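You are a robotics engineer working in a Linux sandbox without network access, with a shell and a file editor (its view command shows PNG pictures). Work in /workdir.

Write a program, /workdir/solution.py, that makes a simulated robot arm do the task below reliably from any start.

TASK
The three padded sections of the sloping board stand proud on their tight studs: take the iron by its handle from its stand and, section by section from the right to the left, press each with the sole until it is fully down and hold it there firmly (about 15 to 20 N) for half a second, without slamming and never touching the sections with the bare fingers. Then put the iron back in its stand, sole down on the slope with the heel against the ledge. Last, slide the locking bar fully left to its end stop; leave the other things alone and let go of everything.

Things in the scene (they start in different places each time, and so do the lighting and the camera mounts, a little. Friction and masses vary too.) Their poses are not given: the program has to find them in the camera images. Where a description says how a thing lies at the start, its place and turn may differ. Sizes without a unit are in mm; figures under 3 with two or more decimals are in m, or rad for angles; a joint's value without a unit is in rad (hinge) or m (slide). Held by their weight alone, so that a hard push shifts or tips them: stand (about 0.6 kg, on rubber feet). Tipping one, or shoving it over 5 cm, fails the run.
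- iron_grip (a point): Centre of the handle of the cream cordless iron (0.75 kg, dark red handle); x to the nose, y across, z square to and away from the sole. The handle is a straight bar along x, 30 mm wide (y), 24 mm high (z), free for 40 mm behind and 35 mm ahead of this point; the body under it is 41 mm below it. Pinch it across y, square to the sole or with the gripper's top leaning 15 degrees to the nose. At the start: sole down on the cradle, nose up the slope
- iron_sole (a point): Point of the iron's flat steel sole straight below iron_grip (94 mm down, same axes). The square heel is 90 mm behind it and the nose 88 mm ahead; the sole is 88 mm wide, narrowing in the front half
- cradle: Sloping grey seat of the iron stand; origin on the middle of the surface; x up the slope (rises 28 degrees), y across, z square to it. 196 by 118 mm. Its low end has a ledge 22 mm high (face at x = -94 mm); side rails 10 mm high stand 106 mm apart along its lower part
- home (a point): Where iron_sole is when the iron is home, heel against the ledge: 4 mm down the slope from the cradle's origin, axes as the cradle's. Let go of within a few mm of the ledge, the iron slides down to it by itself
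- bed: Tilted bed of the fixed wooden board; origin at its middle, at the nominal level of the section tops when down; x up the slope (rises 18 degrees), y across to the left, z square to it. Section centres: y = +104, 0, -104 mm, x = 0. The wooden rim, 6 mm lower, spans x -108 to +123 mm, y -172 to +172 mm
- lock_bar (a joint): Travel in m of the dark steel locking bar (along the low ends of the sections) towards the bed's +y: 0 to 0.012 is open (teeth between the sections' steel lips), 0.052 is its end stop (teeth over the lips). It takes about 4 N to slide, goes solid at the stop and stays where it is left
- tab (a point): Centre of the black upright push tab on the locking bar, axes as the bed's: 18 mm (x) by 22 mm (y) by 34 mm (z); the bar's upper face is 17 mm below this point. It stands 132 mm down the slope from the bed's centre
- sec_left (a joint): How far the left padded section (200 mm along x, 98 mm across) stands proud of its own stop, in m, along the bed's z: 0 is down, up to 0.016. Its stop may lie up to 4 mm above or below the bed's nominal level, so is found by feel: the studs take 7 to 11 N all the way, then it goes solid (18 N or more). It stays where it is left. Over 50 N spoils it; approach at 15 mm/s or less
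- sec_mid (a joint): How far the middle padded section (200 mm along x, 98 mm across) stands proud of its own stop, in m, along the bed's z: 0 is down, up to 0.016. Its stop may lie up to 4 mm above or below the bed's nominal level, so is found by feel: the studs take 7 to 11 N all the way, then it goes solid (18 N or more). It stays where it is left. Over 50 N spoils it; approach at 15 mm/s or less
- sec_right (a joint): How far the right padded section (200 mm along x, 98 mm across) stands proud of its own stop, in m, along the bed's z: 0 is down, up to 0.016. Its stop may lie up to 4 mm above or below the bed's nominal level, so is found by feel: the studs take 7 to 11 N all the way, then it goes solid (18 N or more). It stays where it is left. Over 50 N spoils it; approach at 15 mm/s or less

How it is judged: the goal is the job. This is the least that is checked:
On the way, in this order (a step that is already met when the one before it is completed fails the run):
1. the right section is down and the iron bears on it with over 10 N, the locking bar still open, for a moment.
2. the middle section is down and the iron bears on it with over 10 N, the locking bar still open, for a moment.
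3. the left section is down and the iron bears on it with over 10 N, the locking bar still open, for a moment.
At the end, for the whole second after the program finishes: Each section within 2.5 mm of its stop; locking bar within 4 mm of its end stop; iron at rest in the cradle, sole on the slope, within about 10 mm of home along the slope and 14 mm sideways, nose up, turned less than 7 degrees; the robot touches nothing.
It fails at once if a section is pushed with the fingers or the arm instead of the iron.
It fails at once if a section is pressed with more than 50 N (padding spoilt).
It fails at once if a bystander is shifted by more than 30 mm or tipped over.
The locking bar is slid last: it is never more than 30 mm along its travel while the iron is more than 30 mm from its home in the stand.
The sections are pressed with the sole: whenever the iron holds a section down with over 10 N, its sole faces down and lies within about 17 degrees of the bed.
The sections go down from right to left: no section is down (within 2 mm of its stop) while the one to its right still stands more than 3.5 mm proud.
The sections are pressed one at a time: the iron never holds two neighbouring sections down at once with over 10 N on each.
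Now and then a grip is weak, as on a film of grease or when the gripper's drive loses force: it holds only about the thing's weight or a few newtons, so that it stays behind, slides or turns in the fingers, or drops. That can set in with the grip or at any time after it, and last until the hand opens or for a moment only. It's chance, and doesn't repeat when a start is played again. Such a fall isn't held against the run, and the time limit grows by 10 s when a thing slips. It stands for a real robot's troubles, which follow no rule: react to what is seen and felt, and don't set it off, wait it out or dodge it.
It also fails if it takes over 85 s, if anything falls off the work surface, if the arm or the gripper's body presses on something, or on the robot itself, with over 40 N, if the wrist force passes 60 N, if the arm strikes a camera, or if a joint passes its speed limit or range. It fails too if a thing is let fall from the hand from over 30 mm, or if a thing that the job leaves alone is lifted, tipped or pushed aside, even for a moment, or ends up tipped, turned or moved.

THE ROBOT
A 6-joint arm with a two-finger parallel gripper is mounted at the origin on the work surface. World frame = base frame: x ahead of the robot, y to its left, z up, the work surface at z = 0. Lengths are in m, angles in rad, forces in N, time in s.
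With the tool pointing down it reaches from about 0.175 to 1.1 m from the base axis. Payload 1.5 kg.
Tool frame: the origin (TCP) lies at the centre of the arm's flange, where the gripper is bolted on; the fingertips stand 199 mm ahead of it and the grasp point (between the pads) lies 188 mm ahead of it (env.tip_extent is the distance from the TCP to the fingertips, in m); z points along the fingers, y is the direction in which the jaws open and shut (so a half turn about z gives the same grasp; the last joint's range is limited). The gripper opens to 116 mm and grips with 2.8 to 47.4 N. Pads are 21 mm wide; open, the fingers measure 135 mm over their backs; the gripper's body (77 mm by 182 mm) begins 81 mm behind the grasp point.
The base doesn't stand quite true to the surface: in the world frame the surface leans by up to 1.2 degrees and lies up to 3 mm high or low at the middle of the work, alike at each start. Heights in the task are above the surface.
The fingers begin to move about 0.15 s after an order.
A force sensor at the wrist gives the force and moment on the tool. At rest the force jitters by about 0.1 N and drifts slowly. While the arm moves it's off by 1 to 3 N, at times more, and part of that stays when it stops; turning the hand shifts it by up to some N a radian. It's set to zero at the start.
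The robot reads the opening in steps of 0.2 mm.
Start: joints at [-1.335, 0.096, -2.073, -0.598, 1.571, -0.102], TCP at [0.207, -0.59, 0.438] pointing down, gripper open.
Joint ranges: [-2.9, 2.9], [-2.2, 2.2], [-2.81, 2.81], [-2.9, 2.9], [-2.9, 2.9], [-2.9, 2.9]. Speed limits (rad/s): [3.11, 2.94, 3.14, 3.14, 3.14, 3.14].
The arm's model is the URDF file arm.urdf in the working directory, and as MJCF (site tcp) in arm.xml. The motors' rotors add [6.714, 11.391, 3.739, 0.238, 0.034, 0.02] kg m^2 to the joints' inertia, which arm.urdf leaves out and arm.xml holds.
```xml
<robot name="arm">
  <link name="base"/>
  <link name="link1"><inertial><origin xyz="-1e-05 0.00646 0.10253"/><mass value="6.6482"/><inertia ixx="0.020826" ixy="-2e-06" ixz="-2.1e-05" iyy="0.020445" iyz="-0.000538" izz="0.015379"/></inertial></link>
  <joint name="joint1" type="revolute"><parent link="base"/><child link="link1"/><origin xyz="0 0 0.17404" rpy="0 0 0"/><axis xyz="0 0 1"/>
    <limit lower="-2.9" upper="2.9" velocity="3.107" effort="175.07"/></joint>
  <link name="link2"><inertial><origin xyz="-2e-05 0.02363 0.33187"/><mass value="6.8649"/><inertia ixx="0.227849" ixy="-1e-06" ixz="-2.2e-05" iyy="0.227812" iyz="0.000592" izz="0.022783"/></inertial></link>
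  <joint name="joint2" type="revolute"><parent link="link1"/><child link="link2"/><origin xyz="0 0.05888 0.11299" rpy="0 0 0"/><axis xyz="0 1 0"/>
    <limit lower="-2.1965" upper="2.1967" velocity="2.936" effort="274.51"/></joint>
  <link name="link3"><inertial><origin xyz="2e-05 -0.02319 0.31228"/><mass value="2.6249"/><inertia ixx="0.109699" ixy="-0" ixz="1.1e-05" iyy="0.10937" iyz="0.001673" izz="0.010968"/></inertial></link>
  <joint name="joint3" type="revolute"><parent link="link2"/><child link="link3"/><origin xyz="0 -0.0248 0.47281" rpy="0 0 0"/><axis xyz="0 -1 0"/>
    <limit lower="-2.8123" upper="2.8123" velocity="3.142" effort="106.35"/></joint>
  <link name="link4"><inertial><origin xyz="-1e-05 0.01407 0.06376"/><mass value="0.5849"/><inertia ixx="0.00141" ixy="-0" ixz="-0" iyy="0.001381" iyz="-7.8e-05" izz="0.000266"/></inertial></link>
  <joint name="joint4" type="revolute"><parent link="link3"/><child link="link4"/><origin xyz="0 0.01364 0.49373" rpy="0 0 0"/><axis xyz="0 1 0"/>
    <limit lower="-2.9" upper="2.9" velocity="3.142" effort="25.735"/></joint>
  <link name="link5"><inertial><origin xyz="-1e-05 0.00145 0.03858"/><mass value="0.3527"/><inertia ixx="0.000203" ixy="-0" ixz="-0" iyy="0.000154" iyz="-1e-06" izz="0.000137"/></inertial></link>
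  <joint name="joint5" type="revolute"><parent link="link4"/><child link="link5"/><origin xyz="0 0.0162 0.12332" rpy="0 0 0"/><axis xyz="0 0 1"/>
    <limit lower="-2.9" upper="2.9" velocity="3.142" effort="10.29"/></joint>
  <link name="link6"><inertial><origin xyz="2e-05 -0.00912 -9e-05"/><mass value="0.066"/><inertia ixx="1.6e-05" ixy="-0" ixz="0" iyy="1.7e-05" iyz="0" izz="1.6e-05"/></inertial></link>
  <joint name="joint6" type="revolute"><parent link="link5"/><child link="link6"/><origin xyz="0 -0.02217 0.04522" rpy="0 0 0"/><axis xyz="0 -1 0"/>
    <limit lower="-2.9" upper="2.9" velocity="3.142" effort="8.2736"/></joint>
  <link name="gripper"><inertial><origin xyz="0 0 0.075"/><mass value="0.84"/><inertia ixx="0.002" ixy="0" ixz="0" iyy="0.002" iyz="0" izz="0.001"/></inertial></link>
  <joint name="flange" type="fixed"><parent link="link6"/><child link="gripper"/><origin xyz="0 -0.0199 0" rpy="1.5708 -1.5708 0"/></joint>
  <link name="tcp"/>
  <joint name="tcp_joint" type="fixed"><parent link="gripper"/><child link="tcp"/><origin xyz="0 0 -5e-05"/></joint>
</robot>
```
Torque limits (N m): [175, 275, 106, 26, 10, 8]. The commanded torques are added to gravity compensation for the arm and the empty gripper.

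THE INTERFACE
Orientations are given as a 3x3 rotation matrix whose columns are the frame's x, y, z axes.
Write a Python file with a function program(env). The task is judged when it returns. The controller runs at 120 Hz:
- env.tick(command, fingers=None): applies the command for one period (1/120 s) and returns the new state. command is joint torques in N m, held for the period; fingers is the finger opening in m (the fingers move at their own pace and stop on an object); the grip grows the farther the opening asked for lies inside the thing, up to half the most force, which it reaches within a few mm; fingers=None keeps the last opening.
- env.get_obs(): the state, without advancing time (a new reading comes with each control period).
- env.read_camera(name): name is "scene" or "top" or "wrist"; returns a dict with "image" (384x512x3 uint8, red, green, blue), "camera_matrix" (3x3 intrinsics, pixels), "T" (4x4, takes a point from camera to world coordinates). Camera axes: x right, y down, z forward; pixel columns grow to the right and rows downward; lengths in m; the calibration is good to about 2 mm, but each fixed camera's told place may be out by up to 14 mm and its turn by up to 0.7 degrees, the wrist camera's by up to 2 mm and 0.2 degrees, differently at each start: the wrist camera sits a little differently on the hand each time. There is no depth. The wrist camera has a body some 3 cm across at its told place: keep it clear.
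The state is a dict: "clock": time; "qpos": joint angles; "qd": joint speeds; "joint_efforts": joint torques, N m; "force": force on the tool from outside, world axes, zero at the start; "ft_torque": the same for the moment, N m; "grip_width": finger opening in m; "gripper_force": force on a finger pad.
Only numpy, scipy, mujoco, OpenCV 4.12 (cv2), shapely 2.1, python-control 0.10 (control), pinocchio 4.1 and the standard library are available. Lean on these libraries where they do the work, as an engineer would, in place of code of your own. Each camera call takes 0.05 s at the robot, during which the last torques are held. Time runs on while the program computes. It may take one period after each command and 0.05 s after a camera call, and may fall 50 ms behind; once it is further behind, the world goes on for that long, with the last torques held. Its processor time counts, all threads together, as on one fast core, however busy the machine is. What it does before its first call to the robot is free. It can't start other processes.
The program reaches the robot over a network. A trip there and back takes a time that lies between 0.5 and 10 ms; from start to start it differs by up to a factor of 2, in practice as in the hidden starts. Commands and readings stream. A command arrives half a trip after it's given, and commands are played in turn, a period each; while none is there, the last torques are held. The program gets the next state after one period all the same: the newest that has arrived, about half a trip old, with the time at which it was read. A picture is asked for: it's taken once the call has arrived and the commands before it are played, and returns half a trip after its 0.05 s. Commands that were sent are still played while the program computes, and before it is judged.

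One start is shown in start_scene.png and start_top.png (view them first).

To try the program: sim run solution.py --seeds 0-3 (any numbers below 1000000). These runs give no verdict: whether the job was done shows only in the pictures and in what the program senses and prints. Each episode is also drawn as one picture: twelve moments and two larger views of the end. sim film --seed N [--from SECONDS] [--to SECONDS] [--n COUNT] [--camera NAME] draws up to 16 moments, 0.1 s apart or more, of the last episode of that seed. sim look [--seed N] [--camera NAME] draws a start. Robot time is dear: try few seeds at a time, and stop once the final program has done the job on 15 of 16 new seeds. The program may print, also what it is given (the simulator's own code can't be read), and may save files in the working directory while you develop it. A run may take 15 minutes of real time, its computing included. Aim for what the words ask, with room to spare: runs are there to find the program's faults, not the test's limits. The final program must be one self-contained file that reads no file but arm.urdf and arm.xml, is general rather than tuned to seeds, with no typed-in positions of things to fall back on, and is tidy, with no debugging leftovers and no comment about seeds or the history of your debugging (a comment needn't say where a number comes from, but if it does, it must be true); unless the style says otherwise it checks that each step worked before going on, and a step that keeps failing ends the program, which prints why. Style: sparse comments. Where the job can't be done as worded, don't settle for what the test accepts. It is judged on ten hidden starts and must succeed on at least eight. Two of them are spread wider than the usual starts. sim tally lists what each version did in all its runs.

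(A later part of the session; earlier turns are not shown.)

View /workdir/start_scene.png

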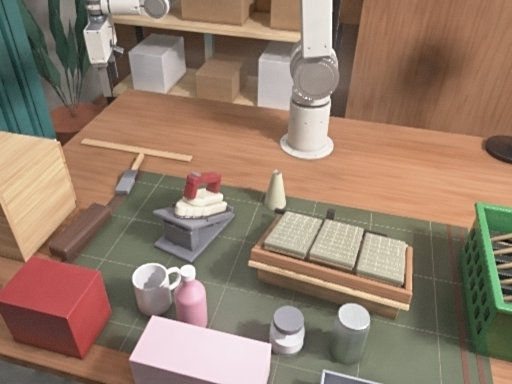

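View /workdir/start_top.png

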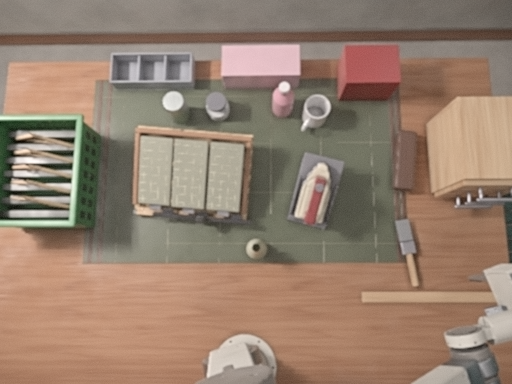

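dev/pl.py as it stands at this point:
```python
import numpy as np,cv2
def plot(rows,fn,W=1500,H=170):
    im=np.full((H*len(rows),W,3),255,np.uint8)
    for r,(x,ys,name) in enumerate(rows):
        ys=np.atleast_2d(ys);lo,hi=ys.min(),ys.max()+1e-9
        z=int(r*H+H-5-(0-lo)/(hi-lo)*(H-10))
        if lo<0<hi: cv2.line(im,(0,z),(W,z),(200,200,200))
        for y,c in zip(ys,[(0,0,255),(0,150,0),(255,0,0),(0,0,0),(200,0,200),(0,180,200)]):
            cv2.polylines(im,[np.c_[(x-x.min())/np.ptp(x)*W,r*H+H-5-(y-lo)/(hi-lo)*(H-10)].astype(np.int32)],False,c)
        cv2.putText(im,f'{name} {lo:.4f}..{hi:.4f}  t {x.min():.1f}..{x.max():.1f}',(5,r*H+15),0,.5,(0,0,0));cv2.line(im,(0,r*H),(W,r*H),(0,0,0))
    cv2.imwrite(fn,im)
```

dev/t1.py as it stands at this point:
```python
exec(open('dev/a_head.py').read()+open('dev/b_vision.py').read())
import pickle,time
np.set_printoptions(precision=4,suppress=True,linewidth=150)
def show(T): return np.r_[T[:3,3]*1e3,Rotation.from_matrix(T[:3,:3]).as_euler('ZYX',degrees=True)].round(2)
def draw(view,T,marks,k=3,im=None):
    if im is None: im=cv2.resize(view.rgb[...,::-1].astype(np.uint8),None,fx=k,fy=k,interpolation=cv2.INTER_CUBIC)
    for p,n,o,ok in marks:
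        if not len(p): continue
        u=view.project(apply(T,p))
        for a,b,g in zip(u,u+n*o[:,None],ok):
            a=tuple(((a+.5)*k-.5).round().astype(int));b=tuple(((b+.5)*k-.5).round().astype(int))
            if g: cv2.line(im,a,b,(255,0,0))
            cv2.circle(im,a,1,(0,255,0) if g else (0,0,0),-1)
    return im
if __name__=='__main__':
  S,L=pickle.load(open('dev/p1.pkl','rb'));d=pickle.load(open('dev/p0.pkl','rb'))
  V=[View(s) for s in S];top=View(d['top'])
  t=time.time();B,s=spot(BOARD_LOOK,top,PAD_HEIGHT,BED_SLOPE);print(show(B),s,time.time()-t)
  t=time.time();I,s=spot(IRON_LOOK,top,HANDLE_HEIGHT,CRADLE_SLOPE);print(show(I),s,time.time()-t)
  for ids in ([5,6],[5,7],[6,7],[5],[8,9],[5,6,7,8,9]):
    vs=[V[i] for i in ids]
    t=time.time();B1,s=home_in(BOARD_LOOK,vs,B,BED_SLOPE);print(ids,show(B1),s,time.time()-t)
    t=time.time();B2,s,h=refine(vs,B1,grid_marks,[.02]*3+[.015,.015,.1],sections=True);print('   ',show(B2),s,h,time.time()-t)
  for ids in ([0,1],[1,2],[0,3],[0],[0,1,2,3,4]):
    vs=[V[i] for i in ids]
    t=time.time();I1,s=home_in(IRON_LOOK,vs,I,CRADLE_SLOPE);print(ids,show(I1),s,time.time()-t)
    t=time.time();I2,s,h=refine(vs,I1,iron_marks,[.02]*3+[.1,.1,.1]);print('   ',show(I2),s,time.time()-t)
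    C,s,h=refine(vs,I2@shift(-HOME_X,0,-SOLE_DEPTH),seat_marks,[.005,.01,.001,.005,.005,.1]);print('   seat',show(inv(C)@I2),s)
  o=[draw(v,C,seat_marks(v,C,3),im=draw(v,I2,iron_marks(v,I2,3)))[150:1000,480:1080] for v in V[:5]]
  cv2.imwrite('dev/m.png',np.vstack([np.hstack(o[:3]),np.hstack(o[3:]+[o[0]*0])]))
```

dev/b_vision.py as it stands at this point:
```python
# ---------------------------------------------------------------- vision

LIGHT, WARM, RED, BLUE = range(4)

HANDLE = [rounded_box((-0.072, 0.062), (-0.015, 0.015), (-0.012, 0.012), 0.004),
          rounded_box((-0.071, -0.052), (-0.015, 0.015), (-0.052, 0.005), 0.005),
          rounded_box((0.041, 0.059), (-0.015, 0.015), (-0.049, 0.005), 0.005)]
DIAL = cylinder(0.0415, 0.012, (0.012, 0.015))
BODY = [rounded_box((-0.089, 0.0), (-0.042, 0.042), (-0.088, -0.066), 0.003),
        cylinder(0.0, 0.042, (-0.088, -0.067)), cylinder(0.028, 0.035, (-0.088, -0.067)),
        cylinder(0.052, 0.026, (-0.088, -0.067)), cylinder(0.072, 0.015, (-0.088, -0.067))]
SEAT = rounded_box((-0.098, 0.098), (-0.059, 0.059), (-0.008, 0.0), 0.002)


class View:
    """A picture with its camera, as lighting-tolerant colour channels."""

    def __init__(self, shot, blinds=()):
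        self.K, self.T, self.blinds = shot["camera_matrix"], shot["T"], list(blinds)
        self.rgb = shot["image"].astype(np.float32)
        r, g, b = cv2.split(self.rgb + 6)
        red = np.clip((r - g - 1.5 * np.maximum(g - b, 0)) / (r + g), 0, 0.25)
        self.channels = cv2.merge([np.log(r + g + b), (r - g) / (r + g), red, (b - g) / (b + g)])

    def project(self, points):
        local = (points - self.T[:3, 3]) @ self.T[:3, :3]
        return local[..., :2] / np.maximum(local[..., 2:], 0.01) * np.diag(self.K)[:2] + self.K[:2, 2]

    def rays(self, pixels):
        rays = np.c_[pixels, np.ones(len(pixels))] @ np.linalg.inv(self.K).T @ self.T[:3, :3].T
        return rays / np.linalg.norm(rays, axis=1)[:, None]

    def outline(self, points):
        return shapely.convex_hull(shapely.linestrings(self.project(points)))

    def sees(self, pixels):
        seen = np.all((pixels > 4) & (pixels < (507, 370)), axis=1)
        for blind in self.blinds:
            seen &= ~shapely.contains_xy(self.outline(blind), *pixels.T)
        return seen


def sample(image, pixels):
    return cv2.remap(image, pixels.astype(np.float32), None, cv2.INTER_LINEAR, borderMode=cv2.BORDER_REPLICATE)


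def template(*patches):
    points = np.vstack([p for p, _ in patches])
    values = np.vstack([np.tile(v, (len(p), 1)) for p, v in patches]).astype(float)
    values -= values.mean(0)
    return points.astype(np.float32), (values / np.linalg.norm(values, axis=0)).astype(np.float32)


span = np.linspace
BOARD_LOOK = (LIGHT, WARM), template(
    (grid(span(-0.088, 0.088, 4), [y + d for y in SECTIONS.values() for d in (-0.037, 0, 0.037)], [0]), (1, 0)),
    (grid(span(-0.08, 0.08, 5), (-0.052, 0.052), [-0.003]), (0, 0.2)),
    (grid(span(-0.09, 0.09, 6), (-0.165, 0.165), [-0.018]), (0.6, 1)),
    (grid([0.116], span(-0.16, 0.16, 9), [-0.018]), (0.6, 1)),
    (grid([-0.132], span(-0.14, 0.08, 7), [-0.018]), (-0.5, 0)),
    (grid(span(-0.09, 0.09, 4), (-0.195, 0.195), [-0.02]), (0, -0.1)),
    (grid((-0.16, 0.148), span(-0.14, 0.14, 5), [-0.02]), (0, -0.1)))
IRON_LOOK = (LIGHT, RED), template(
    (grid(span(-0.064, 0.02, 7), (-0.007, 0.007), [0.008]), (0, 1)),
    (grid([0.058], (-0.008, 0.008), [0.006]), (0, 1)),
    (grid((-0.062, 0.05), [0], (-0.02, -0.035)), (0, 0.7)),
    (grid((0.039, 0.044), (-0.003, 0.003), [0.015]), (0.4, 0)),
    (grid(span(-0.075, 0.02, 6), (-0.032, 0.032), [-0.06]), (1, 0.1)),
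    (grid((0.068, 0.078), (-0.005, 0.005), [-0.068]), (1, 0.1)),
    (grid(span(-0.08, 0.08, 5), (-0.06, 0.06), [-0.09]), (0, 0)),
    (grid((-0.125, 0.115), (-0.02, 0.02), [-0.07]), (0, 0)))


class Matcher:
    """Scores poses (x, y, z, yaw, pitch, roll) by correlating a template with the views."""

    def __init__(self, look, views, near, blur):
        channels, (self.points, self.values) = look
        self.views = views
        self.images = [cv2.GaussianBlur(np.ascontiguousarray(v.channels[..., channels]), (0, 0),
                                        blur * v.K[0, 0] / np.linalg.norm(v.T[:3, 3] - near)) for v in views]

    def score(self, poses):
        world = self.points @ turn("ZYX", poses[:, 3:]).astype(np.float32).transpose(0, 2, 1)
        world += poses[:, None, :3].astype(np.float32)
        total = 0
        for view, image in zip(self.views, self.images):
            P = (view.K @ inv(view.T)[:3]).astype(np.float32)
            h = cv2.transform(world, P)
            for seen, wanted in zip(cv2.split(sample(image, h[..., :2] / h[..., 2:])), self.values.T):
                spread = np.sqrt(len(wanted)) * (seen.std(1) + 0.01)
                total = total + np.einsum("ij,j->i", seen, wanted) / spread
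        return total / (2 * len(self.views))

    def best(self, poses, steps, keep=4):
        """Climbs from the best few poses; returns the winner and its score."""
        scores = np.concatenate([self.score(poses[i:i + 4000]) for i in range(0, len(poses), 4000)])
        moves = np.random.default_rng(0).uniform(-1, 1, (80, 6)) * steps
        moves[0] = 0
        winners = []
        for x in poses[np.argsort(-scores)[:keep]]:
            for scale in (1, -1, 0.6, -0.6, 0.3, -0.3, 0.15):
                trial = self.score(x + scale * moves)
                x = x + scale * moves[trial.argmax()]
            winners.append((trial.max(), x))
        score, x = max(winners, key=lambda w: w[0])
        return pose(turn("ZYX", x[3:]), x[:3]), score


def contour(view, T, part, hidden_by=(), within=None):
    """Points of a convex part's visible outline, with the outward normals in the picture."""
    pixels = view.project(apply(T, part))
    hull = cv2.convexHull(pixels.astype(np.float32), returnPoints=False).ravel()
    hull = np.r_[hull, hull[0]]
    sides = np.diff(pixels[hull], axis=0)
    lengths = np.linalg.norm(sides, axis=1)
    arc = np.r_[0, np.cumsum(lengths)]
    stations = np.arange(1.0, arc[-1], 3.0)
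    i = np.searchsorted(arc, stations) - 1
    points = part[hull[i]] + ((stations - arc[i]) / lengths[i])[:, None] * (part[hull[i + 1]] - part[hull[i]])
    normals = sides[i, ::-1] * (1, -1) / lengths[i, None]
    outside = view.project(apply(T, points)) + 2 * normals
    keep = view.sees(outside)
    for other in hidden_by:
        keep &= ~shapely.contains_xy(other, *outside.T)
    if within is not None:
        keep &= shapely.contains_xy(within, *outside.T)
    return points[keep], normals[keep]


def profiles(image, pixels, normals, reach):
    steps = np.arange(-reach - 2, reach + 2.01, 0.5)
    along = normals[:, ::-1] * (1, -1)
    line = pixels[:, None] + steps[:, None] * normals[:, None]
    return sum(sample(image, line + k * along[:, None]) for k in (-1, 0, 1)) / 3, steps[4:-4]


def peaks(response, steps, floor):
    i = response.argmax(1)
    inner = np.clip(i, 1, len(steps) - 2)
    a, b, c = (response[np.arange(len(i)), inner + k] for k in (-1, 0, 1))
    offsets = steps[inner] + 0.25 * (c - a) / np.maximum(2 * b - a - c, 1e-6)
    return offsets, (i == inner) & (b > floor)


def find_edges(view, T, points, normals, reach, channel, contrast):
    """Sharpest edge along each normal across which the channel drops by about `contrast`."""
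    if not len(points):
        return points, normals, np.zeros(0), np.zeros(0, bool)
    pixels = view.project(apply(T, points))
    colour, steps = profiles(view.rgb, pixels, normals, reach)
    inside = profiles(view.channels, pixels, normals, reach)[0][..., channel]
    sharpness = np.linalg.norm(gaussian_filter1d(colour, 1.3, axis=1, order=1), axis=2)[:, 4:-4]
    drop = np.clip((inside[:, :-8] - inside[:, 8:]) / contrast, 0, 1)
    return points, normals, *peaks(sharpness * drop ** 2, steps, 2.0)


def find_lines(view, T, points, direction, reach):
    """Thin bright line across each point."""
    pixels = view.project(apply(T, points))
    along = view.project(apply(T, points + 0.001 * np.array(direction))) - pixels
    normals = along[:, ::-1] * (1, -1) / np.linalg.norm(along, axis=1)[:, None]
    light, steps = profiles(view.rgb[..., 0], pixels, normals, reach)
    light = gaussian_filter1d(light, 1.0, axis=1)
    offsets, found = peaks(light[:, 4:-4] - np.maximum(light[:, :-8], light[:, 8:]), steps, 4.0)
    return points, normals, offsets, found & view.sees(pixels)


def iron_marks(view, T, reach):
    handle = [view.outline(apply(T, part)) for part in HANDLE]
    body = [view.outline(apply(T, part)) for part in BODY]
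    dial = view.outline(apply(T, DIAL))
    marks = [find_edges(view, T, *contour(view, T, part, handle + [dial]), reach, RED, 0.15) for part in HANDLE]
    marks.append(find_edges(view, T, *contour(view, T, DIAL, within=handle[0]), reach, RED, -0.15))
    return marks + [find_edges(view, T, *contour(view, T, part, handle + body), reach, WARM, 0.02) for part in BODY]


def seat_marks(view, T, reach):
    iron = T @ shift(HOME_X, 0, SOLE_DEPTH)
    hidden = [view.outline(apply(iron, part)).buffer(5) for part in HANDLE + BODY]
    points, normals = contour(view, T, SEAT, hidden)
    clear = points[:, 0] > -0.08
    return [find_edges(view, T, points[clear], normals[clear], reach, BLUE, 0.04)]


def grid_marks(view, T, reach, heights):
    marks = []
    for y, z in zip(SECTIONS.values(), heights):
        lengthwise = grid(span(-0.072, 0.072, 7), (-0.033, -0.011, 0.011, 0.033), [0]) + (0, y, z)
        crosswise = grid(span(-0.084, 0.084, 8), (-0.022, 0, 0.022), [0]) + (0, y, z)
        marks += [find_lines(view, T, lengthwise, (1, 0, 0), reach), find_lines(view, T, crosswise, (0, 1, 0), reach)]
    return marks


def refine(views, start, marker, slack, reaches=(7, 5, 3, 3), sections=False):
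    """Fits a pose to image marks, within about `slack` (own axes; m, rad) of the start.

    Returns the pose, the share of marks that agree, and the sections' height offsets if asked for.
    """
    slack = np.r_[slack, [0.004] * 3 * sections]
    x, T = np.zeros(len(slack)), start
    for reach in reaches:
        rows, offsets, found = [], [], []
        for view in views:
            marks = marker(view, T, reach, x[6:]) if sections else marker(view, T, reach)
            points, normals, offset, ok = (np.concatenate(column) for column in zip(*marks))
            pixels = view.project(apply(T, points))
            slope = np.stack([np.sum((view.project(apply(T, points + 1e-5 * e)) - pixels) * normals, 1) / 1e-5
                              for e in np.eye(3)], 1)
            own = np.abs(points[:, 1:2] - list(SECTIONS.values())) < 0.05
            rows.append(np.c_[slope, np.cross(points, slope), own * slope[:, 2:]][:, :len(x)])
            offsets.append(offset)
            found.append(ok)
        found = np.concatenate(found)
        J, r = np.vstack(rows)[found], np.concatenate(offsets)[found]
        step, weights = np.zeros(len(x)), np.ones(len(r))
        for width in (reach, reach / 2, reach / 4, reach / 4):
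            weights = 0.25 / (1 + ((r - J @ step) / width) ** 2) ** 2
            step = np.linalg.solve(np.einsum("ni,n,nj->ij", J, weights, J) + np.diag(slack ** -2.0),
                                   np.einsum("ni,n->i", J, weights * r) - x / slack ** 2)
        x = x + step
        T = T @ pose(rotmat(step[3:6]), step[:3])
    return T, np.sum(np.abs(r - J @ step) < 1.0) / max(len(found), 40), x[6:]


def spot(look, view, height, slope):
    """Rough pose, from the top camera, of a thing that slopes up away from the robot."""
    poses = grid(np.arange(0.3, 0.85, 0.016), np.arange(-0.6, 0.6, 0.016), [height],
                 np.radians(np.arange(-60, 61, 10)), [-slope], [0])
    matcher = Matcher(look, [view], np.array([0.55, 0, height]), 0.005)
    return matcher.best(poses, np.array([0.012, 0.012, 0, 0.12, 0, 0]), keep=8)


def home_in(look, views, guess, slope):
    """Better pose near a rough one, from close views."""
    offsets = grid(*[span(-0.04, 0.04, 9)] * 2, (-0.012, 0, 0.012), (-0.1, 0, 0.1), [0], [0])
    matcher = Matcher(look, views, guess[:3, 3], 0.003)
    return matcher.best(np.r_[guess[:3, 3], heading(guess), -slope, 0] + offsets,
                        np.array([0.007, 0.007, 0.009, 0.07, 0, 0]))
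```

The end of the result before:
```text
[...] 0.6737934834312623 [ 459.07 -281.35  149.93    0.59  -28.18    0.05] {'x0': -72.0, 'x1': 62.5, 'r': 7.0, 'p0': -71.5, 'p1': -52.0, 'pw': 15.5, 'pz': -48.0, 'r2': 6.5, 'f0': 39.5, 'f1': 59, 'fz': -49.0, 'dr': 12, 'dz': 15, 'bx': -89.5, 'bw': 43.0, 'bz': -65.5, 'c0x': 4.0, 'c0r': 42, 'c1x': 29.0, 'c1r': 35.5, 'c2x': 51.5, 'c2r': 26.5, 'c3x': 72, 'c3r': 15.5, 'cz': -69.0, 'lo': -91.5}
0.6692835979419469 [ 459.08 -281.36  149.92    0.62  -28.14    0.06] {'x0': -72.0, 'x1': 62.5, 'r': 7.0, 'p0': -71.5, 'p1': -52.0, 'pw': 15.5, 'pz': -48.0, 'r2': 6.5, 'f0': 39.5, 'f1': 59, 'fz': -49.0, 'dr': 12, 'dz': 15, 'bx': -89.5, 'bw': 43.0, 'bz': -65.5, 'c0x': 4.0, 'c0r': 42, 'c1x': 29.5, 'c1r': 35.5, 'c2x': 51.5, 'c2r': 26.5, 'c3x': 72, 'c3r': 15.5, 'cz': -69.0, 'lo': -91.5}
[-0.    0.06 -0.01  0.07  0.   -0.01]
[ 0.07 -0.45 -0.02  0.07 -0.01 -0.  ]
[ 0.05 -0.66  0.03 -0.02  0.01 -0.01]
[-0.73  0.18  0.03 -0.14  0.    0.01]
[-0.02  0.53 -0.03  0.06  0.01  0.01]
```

```bash
cd /workdir; export OMP_NUM_THREADS=1; python - <<'E'
s=open('dev/b_vision.py').read()
a=s.index('HANDLE = [');b=s.index('SEAT =')
s=s[:a]+'''HANDLE = [rounded_box((-0.072, 0.0625), (-0.015, 0.015), (-0.012, 0.012), 0.0065),
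          rounded_box((-0.0715, -0.052), (-0.0155, 0.0155), (-0.048, 0.005), 0.0065),
          rounded_box((0.0395, 0.059), (-0.0155, 0.0155), (-0.049, 0.005), 0.0065)]
DIAL = cylinder(0.0415, 0.012, (0.012, 0.015))
BODY = [rounded_box((-0.0895, 0.0), (-0.043, 0.043), (-0.090, -0.066), 0.003)] + [
    cylinder(x, radius, (-0.090, -0.069))
    for x, radius in ((0.004, 0.042), (0.029, 0.0355), (0.0515, 0.0265), (0.072, 0.0155))]
'''+s[b:]
open('dev/b_vision.py','w').write(s)
E
cat > dev/c_arm.py <<'E'
# ---------------------------------------------------------------- arm

KP, KD, KI = 650.0, 36.0, 3500.0
DRY_FRICTION = np.array([9.6, 14.1, 7.1, 1.7, 0.58, 0.49])
VISCOUS_FRICTION = np.array([8.3, 13.6, 6.9, 0.58, 0.41, 0.33])
JOINT_LIMIT = np.array([2.9, 2.2, 2.81, 2.9, 2.9, 2.9]) - 0.04
JOINT_SPEED = 1.7
GRASP_REACH = 0.188
OPEN = 0.116


def ease(u):
    u = np.clip(u, 0, 1)
    return u ** 3 * (10 - 15 * u + 6 * u * u)


class Arm:
    """Computed-torque control with friction compensation. Poses are those of the grasp point."""

    def __init__(self, env):
        self.model = mujoco.MjModel.from_xml_path("arm.xml")
        self.model.opt.gravity[:] = 0
        self.model.site_pos[0, 2] += GRASP_REACH
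        self.model.site_sameframe[0] = 0
        self.data = mujoco.MjData(self.model)
        self.inertia, self.J = np.zeros((6, 6)), np.zeros((6, 6))
        self.env, self.obs = env, env.get_obs()
        self.q, self.v, self.integral = self.obs["qpos"].copy(), np.zeros(6), np.zeros(6)
        self.previous = self.q, self.v
        self.opening = OPEN
        self.load = np.zeros(3)  # expected outside force on the hand
        self.eased_load = np.zeros(3)
        self.force = self.obs["force"].copy()

    def fk(self, q):
        self.data.qpos[:] = q
        mujoco.mj_kinematics(self.model, self.data)
        mujoco.mj_comPos(self.model, self.data)
        mujoco.mj_jacSite(self.model, self.data, self.J[:3], self.J[3:], 0)
        return pose(self.data.site_xmat[0].reshape(3, 3), self.data.site_xpos[0])

    def ik(self, T, q):
        """Joint angles near q for the pose T, or None."""
        for _ in range(40):
            now = self.fk(q)
            error = np.concatenate([T[:3, 3] - now[:3, 3], rotvec(T[:3, :3] @ now[:3, :3].T)])
            step = np.linalg.solve(self.J, error)
            size = np.abs(step).max()
            q = q + step * min(1.0, 0.3 / max(size, 1e-9))
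            if size < 1e-3:
                return q if np.all(np.abs(q) < JOINT_LIMIT) and np.sin(q[4]) > 0.25 else None
        return None

    def reaches(self, T):
        azimuth = np.arctan2(T[1, 3], T[0, 3])
        return self.ik(T, np.array([azimuth, 0.1, -2.1, -0.6, 1.57, 0.0])) is not None

    @property
    def hand(self):
        return self.fk(self.obs["qpos"])

    @property
    def target(self):
        return self.fk(self.q)

    @property
    def clock(self):
        return self.obs["clock"]

    def step(self, q, v, a):
        self.data.qpos[:], self.data.qvel[:] = q, v
        mujoco.mj_forward(self.model, self.data)
        mujoco.mj_fullM(self.model, self.data, self.inertia)
        mujoco.mj_jacSite(self.model, self.data, self.J[:3], self.J[3:], 0)
        error, rate = self.previous[0] - self.obs["qpos"], self.previous[1] - self.obs["qd"]
        self.integral = np.clip(self.integral + np.where(np.abs(error) > 5e-5, error, 0) * DT, -0.01, 0.01)
        self.eased_load += 0.12 * (self.load - self.eased_load)
        slide = np.clip(v / 0.004 + 0.6 * np.clip(error / 0.001, -1, 1), -1, 1)
        torque = (self.inertia @ (a + KP * error + KD * rate + KI * self.integral) + self.data.qfrc_bias
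                  + 0.9 * DRY_FRICTION * slide + VISCOUS_FRICTION * v - self.J[:3].T @ self.eased_load)
        self.previous, self.q, self.v = (self.q, self.v), q, v
        self.obs = self.env.tick(torque, self.opening)
        self.force += 0.3 * (self.obs["force"] - self.force)

    def wait(self, seconds):
        """Holds still; returns the mean force over the later half of the time."""
        forces = []
        for _ in range(round(seconds / DT)):
            self.step(self.q, np.zeros(6), np.zeros(6))
            forces.append(self.obs["force"])
        return np.mean(forces[len(forces) // 2:], axis=0)

    def grip(self, opening):
        """Sets the finger opening and waits until the fingers have stopped."""
        self.opening = opening
        self.wait(0.22)
        for _ in range(30):
            width = self.obs["grip_width"]
            self.wait(0.06)
            if abs(self.obs["grip_width"] - width) < 0.0005:
                break

    def plan(self, goals, speed, pace, overlap):
        """Joint path along straight legs through the goals; successive legs overlap to round the corners."""
        T = self.target
        legs, start, end = [], 0.0, 0.0
        for goal in goals:
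            distance, angle = gap(T, goal)
            duration = pace * max(1.875 * distance / speed, np.sqrt(distance / 0.3), 1.5 * angle, 0.25)
            if legs:
                start = end - overlap * min(duration, legs[-1][1])
            legs.append((start, duration, goal[:3, 3] - T[:3, 3], rotvec(goal[:3, :3] @ T[:3, :3].T)))
            end, T = start + duration, goal
        times = np.arange(0, end + 2 * DT, DT)
        positions, rotations = self.target[:3, 3], Rotation.from_matrix(self.target[:3, :3])
        for start, duration, travel, spin in legs:
            share = ease((times - start) / duration)[:, None]
            positions, rotations = positions + share * travel, Rotation.from_rotvec(share * spin) * rotations
        path = [self.q]
        for R, p in zip(rotations.as_matrix(), positions):
            path.append(self.ik(pose(R, p), path[-1]))
            if path[-1] is None:
                raise Failure(f"the arm cannot reach {np.round(p, 3)}")
        return np.array(path)

    def move(self, *goals, speed=0.6, overlap=0.4, stop=None):
        """Moves through the goals. Brakes and returns False as soon as stop() is true."""
        path = self.plan(goals, speed, 1.0, overlap)
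        excess = np.abs(np.diff(path, axis=0)).max() / DT / JOINT_SPEED
        if excess > 1:
            path = self.plan(goals, speed, excess, overlap)
        speeds = np.gradient(path, DT, axis=0)
        for q, v, a in zip(path, speeds, np.gradient(speeds, DT, axis=0)):
            self.step(q, v, a)
            if stop and stop():
                self.brake()
                return False
        self.wait(0.05)
        return True

    def brake(self):
        ticks = int(np.abs(self.v).max() / 6.0 / DT) + 1
        a = -self.v / (ticks * DT)
        for _ in range(ticks):
            self.step(self.q + (self.v + a * DT / 2) * DT, self.v + a * DT, a)

    def creep(self, velocity):
        """One period of slow straight motion."""
        self.fk(self.q)
        v = np.linalg.solve(self.J, np.r_[velocity, 0, 0, 0])
        if np.any(np.abs(self.q + v * DT) > JOINT_LIMIT + 0.02):
            raise Failure("a joint has come to the end of its range")
        self.step(self.q + v * DT, v, np.zeros(6))

    def shot(self, camera):
        self.wait(0.05)
        shot = self.env.read_camera(camera)
        self.obs = self.env.get_obs()
        return shot


E
cat > dev/t3.py <<'E'
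exec(open('dev/a_head.py').read()+open('dev/c_arm.py').read())
import sys,time;sys.path.insert(0,'dev');from pl import plot
np.set_printoptions(precision=4,suppress=True,linewidth=150)
class Env:
    def __init__(s,delay,fs,mass):
        x=open('arm.xml').read().replace('<site name="tcp" pos="0 0 -5e-05"/>',f'<site name="tcp" pos="0 0 -5e-05"/><body pos="0 0 .24"><inertial pos="0 0 0" mass="{mass}" diaginertia=".001 .002 .002"/></body>')
        s.m=mujoco.MjModel.from_xml_string(x);s.m.opt.timestep=DT/4;s.m.dof_frictionloss[:]=DRY_FRICTION*fs;s.m.dof_damping[:]=VISCOUS_FRICTION*fs;s.m.opt.gravity[:]=0;s.m.opt.noslip_iterations=5
        s.d=mujoco.MjData(s.m);s.d.qpos[:]=[-1.335, 0.096, -2.073, -0.598, 1.571, -0.102];s.buf=[np.zeros(6)]*delay;s.mass=mass;s.log=[];s.F=np.zeros(3);s.wall=None
    def get_obs(s): return dict(clock=s.d.time,qpos=s.d.qpos.copy(),qd=s.d.qvel+np.random.randn(6)*4e-4,force=s.F+np.random.randn(3)*.3)
    def tick(s,t,f):
        s.buf.append(t);s.d.qfrc_applied[:]=s.buf.pop(0)
        for i in range(4):
            s.F=np.array([0,0,-9.81*s.mass]);z=s.d.xipos[-1,2]
            if s.wall is not None:
                s.wall=max(min(s.wall,z+9/3e4),s.stop);s.F[2]+=max(0,s.wall-z)*3e4
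            s.d.xfrc_applied[-1,:3]=s.F;mujoco.mj_step(s.m,s.d)
        s.log.append(np.r_[s.d.time,A.fk(A.previous[0])[:3,3]-A.fk(s.d.qpos)[:3,3],A.previous[0]-s.d.qpos,s.F[2]+9.81*s.mass])
        return s.get_obs()
rows=[]
for delay,fs,mass in [(1,1,1e-3),(2,.7,1e-3),(3,.8,1e-3),(2,1.3,.75),(2,.75,.75)]:
    e=Env(delay,fs,mass);A=Arm(e);A.load=np.array([0,0,-9.81*mass]);A.wait(.3);t=time.time()
    T=pose(turn('y',-.2)@DOWN,[.46,-.28,.25]);A.move(T);A.wait(.2);A.move(shift(z=-.1)@T);A.wait(.2)
    T2=pose(turn('z',-.4)@DOWN,[.52,.05,.25]);A.move(T,T2,shift(z=-.05)@T2);F0=A.wait(.3)
    e.wall=e.d.xipos[-1,2]-.004;e.stop=e.wall-.014;base=A.load.copy()
    for i in range(330):
        f=(A.force-F0)[2];A.creep(-UP*np.clip(.0014*(18-f),-.012,.012));A.load=base+UP*.6*np.clip(f,0,18)
    A.load=base;A.move(T2)
    L=np.array(e.log);print(time.time()-t,len(L),abs(L[:,1:4]).max(0),L[:,-1].max())
    rows+=[(L[:,0],L[:,1:4].T*1e3,'mm'),(L[:,0],L[:,-1],'F')]
plot(rows,'dev/m.png',H=140)
E
python dev/t3.py
```

View /workdir/dev/m.png

```text
0.16548991203308105 1070 [0.0018 0.0008 0.0017] 21.749693522474246
0.16125202178955078 1070 [0.0034 0.0017 0.0025] 28.63210178576714
0.16178321838378906 1070 [0.0037 0.0012 0.0028] 27.379981410891595
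0.16173911094665527 1070 [0.0025 0.002  0.0019] 22.750677014153897
0.16018319129943848 1070 [0.0036 0.0017 0.0028] 27.486412008022874
```

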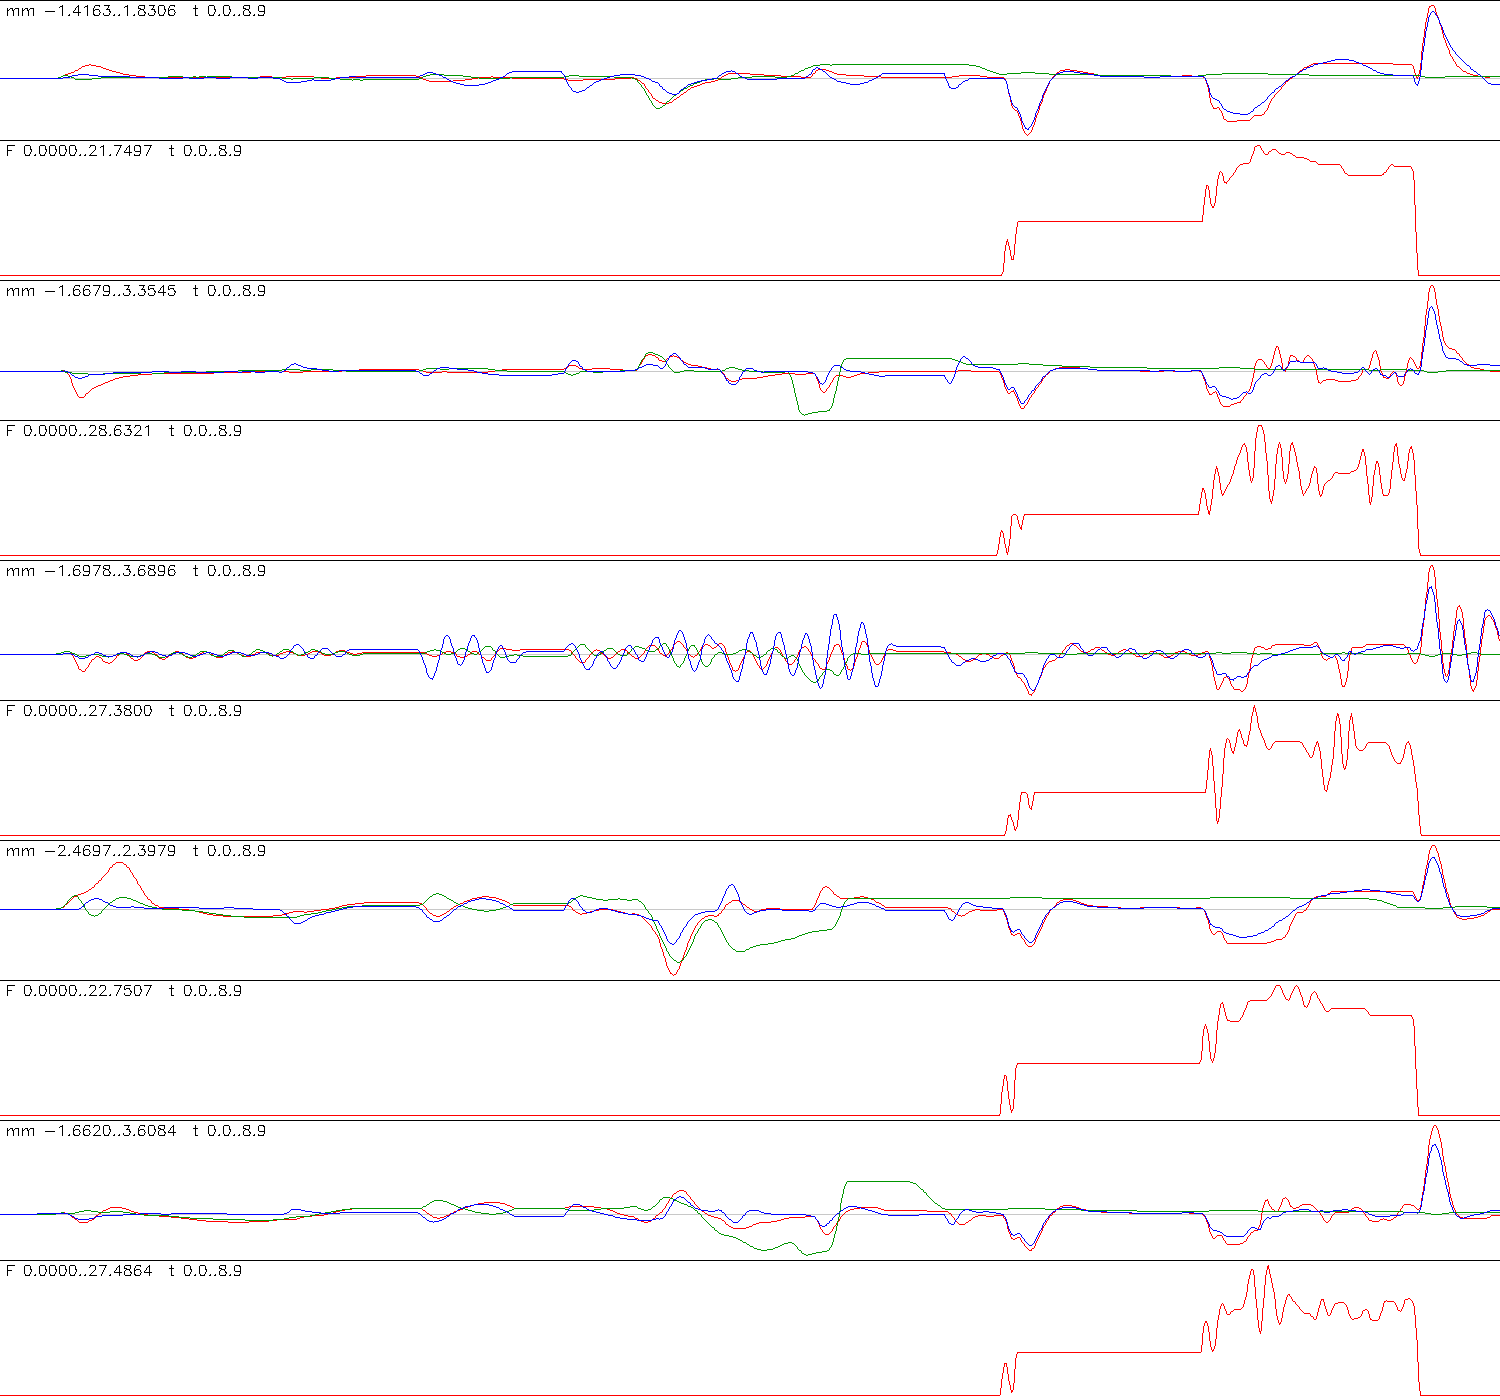

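```bash
cd /workdir; python - <<'E'
s=open('dev/c_arm.py').read()
s=s.replace("650.0, 36.0, 3500.0","580.0, 34.0, 3000.0").replace("0.6 * np.clip(error","0.4 * np.clip(error")
s=s.replace("def step(self, q, v, a):","def step(self, q, v, a, integrate=True):")
s=s.replace("        self.integral = np.clip(","        if integrate:\n            self.integral = np.clip(")
s=s.replace("def creep(self, velocity):","def creep(self, velocity, integrate=True):").replace("self.step(self.q + v * DT, v, np.zeros(6))","self.step(self.q + v * DT, v, np.zeros(6), integrate)")
s=s.replace("        self.wait(0.05)\n        shot =","        shot =")
open('dev/c_arm.py','w').write(s)
E
cat > dev/d_task.py <<'E'
# ---------------------------------------------------------------- task

IRON_WEIGHT = np.array([0.0, 0.0, -7.4])
GRASP = pose(turn("y", np.radians(15)) @ DOWN, (0, 0, -0.010))  # the hand in the iron's frame
CAMERA_DOWN = np.array([[0.0, -1, 0], [-1, 0, 0], [0, 0, -1]])
CARRY_CLEARANCE = 0.185
PRESS_FORCE = 17.8
TAB_X, TAB_HOME_Y, TAB_HALF_WIDTH, FINGER_THICKNESS = -0.132, 0.0, 0.011, 0.0095


class Job:
    def __init__(self, env):
        self.arm = Arm(env)
        self.tip = env.tip_extent - GRASP_REACH
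        self.wrist_mount = inv(self.arm.hand) @ self.arm.shot("wrist")["T"]

    def snap(self):
        shot, hand, half = self.arm.shot("wrist"), self.arm.hand, self.arm.obs["grip_width"] / 2
        return View(shot, [apply(hand, grid((-0.013, 0.013), side * (half + np.array([-0.002, 0.014])), (-0.1, 0.013)))
                           for side in (-1, 1)])

    def look(self, point, yaw, pitch, roll, distance):
        """Wrist picture of a point; tips the view further forward where the arm would fold too tightly."""
        for extra in np.arange(0, 0.8, 0.1):
            R = turn("ZYX", (yaw, pitch + extra, roll))
            hand = pose(R @ CAMERA_DOWN, point + distance * R[:, 2]) @ inv(self.wrist_mount)
            if self.arm.reaches(shift(x=-0.015) @ hand):
                self.arm.move(hand)
                self.arm.wait(0.1)
                return self.snap()
        raise Failure("no reachable viewpoint")

    def survey(self):
        top = View(self.arm.shot("top"))
        board, s1 = spot(BOARD_LOOK, top, PAD_HEIGHT, BED_SLOPE)
        iron, s2 = spot(IRON_LOOK, top, HANDLE_HEIGHT, CRADLE_SLOPE)
        print("spot", show(board), s1, show(iron), s2)
        first = self.look(iron[:3, 3], heading(iron), -0.1, 0.25, 0.33)
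        views = [self.look(board[:3, 3] - (0.02, 0, 0), heading(board), -0.1, roll, 0.42) for roll in (0.3, -0.15)]
        board, s = home_in(BOARD_LOOK, views, board, BED_SLOPE)
        self.bed, fit, heights = refine(views, board, grid_marks, [0.02] * 3 + [0.015, 0.015, 0.1], sections=True)
        self.tops = dict(zip(SECTIONS, heights))
        print("bed", s, show(self.bed), fit, heights)
        views = [first, self.look(iron[:3, 3], heading(iron), -0.2, -0.15, 0.28)]
        iron, s = home_in(IRON_LOOK, views, iron, CRADLE_SLOPE)
        iron, fit, _ = refine(views, iron, iron_marks, [0.02] * 3 + [0.03, 0.03, 0.1])
        print("iron", s, show(iron), fit)
        cradle, fit, _ = refine(views, iron @ shift(-HOME_X, 0, -SOLE_DEPTH), seat_marks,
                                [0.005, 0.01, 0.001, 0.005, 0.005, 0.1])
        self.home = cradle @ shift(HOME_X, 0, SOLE_DEPTH)
        print("home", show(inv(self.home) @ iron), fit)
        return iron

    def inspect(self, tag):
        view, hand = self.snap(), self.arm.hand
        iron, fit, _ = refine([view], hand @ inv(self.held), iron_marks, [0.01, 0.003, 0.01, 0.01, 0.1, 0.01], (12, 6, 3))
        self.held = inv(iron) @ hand
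        print(tag, round(self.arm.clock, 2), show(GRASP @ inv(self.held)), round(fit, 2), self.arm.obs["grip_width"], round(self.arm.obs["gripper_force"], 1), self.arm.force.round(1))

    def pick(self, iron):
        arm = self.arm
        arm.opening = 0.07
        arm.move(iron @ GRASP @ shift(z=-0.06), iron @ GRASP, speed=0.35)
        self.held = GRASP
        self.inspect("open")
        self.empty = arm.wait(0.1)
        arm.grip(0.015)
        self.inspect("closed")
        arm.load = IRON_WEIGHT
        arm.move(shift(z=0.012) @ arm.target)
        arm.wait(0.2)
        self.inspect("lifted")

    def carry(self, goal):
        start = self.arm.target @ inv(self.held)
        over = [shift(z=CARRY_CLEARANCE - apply(T, (-0.09, 0, -SOLE_DEPTH))[2]) @ T for T in (start, goal)]
        self.arm.move(*[T @ self.held for T in (*over, goal)], overlap=0.3)
        self.arm.wait(0.1)
        self.inspect("carried")

    def on_section(self, name, height):
        return self.bed @ shift(0, SECTIONS[name], height + SOLE_DEPTH)

    def sole_height(self):
        return (inv(self.bed) @ self.arm.hand @ inv(self.held))[2, 3] - SOLE_DEPTH

    def press(self, name):
        arm, normal = self.arm, self.bed[:3, 2]
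        arm.move(self.on_section(name, self.tops[name] + 0.005) @ self.held)
        tare = arm.wait(0.25)
        speed, firm, touch, deadline = 0.0, 0.0, None, arm.clock + 7
        while firm < 0.7 and arm.clock < deadline:
            force = (arm.force - tare) @ normal
            lack = PRESS_FORCE - force
            if touch is None and force > 4:
                touch = self.sole_height()
            wanted = 0.0 if abs(lack) < 1.3 else np.clip(0.0012 * lack, -0.005, 0.011)
            speed += 0.3 * (wanted - speed)
            arm.load = IRON_WEIGHT + 0.6 * np.clip(force, 0, PRESS_FORCE) * normal
            arm.creep(-speed * normal, integrate=force < 13)
            firm = firm + DT if 15.5 < force < 20 else 0.0
        self.inspect("pressed")
        print(name, "top", self.tops[name], "touch", touch, "stop", self.sole_height(), force, firm)
        self.tops[name] = self.sole_height()
        arm.load = IRON_WEIGHT

    def put_back(self):
        arm = self.arm
        self.carry(self.home @ shift(0.016, 0, 0.02))
        arm.move(self.home @ shift(0.006, 0, 0.005) @ self.held)
        tare = arm.wait(0.25)
        for axis, limit, travel in ((2, 3.0, 0.012), (0, 3.0, 0.009)):
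            direction = self.home[:3, axis]
            for _ in range(int(travel / 0.008 / DT)):
                arm.creep(-0.008 * direction)
                if (arm.force - tare) @ direction > limit:
                    break
            print("seat", show(inv(self.home) @ arm.hand @ inv(self.held)), (arm.wait(0.1) - tare) @ self.home[:3, :3])
        arm.load = np.zeros(3)
        arm.grip(0.07)
        self.inspect("released")
        arm.move(arm.target @ shift(z=-0.08))
        view = self.snap()
        iron, fit, _ = refine([view], self.home, iron_marks, [0.02, 0.02, 0.003, 0.02, 0.02, 0.1], (12, 6, 3))
        print("final", show(inv(self.home) @ iron), fit)

    def lock(self):
        arm, left = self.arm, self.bed[:3, 1]
        level = np.mean(list(self.tops.values()))
        behind = TAB_HALF_WIDTH + FINGER_THICKNESS
        start = self.bed @ pose(turn("y", np.radians(25)) @ DOWN, (TAB_X, TAB_HOME_Y - 0.052 - behind - 0.010, level + 0.006)) @ shift(z=-self.tip)
        arm.opening = 0.0
        high = [shift(z=0.25 - T[2, 3]) @ T for T in (arm.target, start)]
        arm.move(*high, start @ shift(z=-0.04), start)
        tare = arm.wait(0.25)
        self.snap()
        for _ in range(int(5 / DT)):
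            y = (inv(self.bed) @ arm.hand)[1, 3] + behind
            force = (tare - arm.force) @ left
            arm.load = -0.7 * np.clip(force, 0, 12) * left
            arm.creep((0.03 if y < -0.008 else 0.01) * left)
            if force > 11 or y > 0.01:
                break
        arm.load = np.zeros(3)
        print("bar", y, force, level)
        arm.move(shift(*(-0.01 * left)) @ arm.target, shift(*(-0.01 * left)) @ arm.target @ shift(z=-0.12))
        self.snap()

    def run(self):
        iron = self.survey()
        self.pick(iron)
        for name in SECTIONS:
            hover = max(self.tops.values()) + 0.010
            if name == "right":
                self.carry(self.on_section(name, hover))
            else:
                self.arm.move(self.on_section(last, hover) @ self.held, self.on_section(name, hover) @ self.held, overlap=0.25)
                self.inspect("moved")
            self.press(name)
            last = name
        self.put_back()
        self.lock()


def program(env):
    try:
        Job(env).run()
    except Failure as why:
        print("Stopped:", why)
E
cat > dev/e_dev.py <<'E'


def show(T): return np.r_[T[:3,3]*1e3,Rotation.from_matrix(T[:3,:3]).as_euler('ZYX',degrees=True)].round(1)
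_program=program
def program(env):
    import pickle,time,os
    np.set_printoptions(precision=4,suppress=True,linewidth=170)
    log=[];shots=[];tag=[None];arms=[]
    class W:
        tip_extent=env.tip_extent
        def get_obs(s): return env.get_obs()
        def tick(s,t,f=None):
            o=env.tick(t,f);a=arms[0]
            log.append(np.concatenate([[o['clock']],o['qpos'],o['qd'],t,o['force'],o['ft_torque'],[o['grip_width'],o['gripper_force'],f],a.previous[0]]));return o
        def read_camera(s,n):
            c=env.read_camera(n);shots.append(dict(c,name=n,obs=env.get_obs()));return c
    init=Arm.__init__
    def hook(s,e): arms.append(s);init(s,e)
    Arm.__init__=hook
    name='dev/runs/%d.pkl'%(time.time_ns()//1000000%10**9)
    def save():
        pickle.dump((shots,np.array(log)),open(name,'wb'))
    try: _program(W())
    finally: print(name);save()
E
mkdir -p dev/runs; cat > dev/build.sh <<'E'
cd /workdir; cat dev/a_head.py dev/b_vision.py dev/c_arm.py dev/d_task.py > solution.py; cat solution.py dev/e_dev.py > dev/logged.py
E
sh dev/build.sh; sim run dev/logged.py --seeds 0
```

```text
seed 0: ran (50.49 s, 0.53 s of it while the program computed)
  peaks (forces smoothed over 0.04 s; joint_speed as a share of its limit): {'wrist_N': 24.71, 'joint_speed': 0.54}
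  printed:
    spot [558.4 128.1  97.  -16.1 -18.   -0. ] 0.786058124050568 [ 468.1 -281.7  150.     1.5  -28.     0. ] 0.7592090083816035
    bed 0.776636572507939 [544.3 128.6  96.3 -15.2 -17.9  -0.4] 0.8653846153846154 [ 0.0003  0.0016 -0.0018]
    iron 0.7525608325277036 [ 458.8 -281.2  150.6    0.8  -27.9   -0.3] 0.5993740219092332
    home [-0.6  0.6  0.2  0.3 -0.   0. ] 0.570446735395189
    open 8.13 [-0.8 -0.3 -0.7 -0.3 -0.2 -0.1] 0.64 0.070004 0.0 [-2.3 -0.8 -0.5]
    closed 8.86 [-1.4 -0.7 -1.5 -0.5 -0.4 -0.1] 0.65 0.029928 23.7 [-0.6 -0.9 -0.4]
    lifted 9.43 [-1.3 -0.7 -1.1 -0.5  0.2 -0.1] 0.63 0.029928 23.7 [-2.3 -1.1 -8.6]
    carried 11.68 [-1.6 -0.8 -0.7 -0.4  0.4 -0.3] 0.5 0.029928 23.7 [-2.1 -0.5 -8.4]
    pressed 19.3 [-1.8 -0.7 -1.6 -0.4  0.1 -0.5] 0.55 0.029928 23.7 [-16.1   1.7  19.6]
    right top 0.0002633852720893639 touch -7.342171328739155e-05 stop -0.007202382888146147 31.16233225139281 0.0
    moved 20.22 [-2.  -0.7 -1.8 -0.4  0.1 -0.5] 0.56 0.029928 23.7 [-2.1 -0.2 -8.4]
    pressed 27.84 [-2.2 -0.6 -2.2 -0.5 -0.4 -0.7] 0.53 0.029928 23.7 [-4.4  1.3  3.8]
    middle top 0.0015624627203750427 touch -3.4879922604591496e-05 stop -0.014297785413010161 13.040562993731843 0.0
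    moved 28.77 [-1.9 -0.5 -2.1 -0.4 -0.1 -0.4] 0.55 0.029928 23.7 [-1.8 -0.  -8.3]
    pressed 36.4 [-2.  -0.6 -2.  -0.4 -0.7 -0.6] 0.54 0.029928 23.7 [-5.1  1.   4.7]
    left top -0.0018026974093418105 touch -0.004655050481964809 stop -0.010749247835716194 13.429375736803019 0.0
    carried 39.2 [-1.4 -0.7 -1.5 -0.5  0.1 -0.2] 0.63 0.029928 23.7 [-2.4 -0.6 -8.5]
    seat [ 6.  -0.4 -1.3  0.2  0.  -0.1] [0.051  1.6133 9.5182]
    seat [-1.5 -0.4 -1.4  0.1 -0.1 -0.1] [ 3.8627 -0.4974 12.6531]
    released 42.47 [-0.9 -1.6 -0.8 -0.6 -0.2 -0.4] 0.65 0.070004 0.0 [-2.4 -0.9 -0.7]
    final [-1.4 -0.6 -1.2  0.1 -0.2  0.1] 0.6641604010025063
    bar 0.00010760202497973187 11.370124117308125 -0.0107498053789575
    dev/runs/214138565.pkl
seed 0 drawn, picture: /workdir/pics/film_4_0.png
1 run
```

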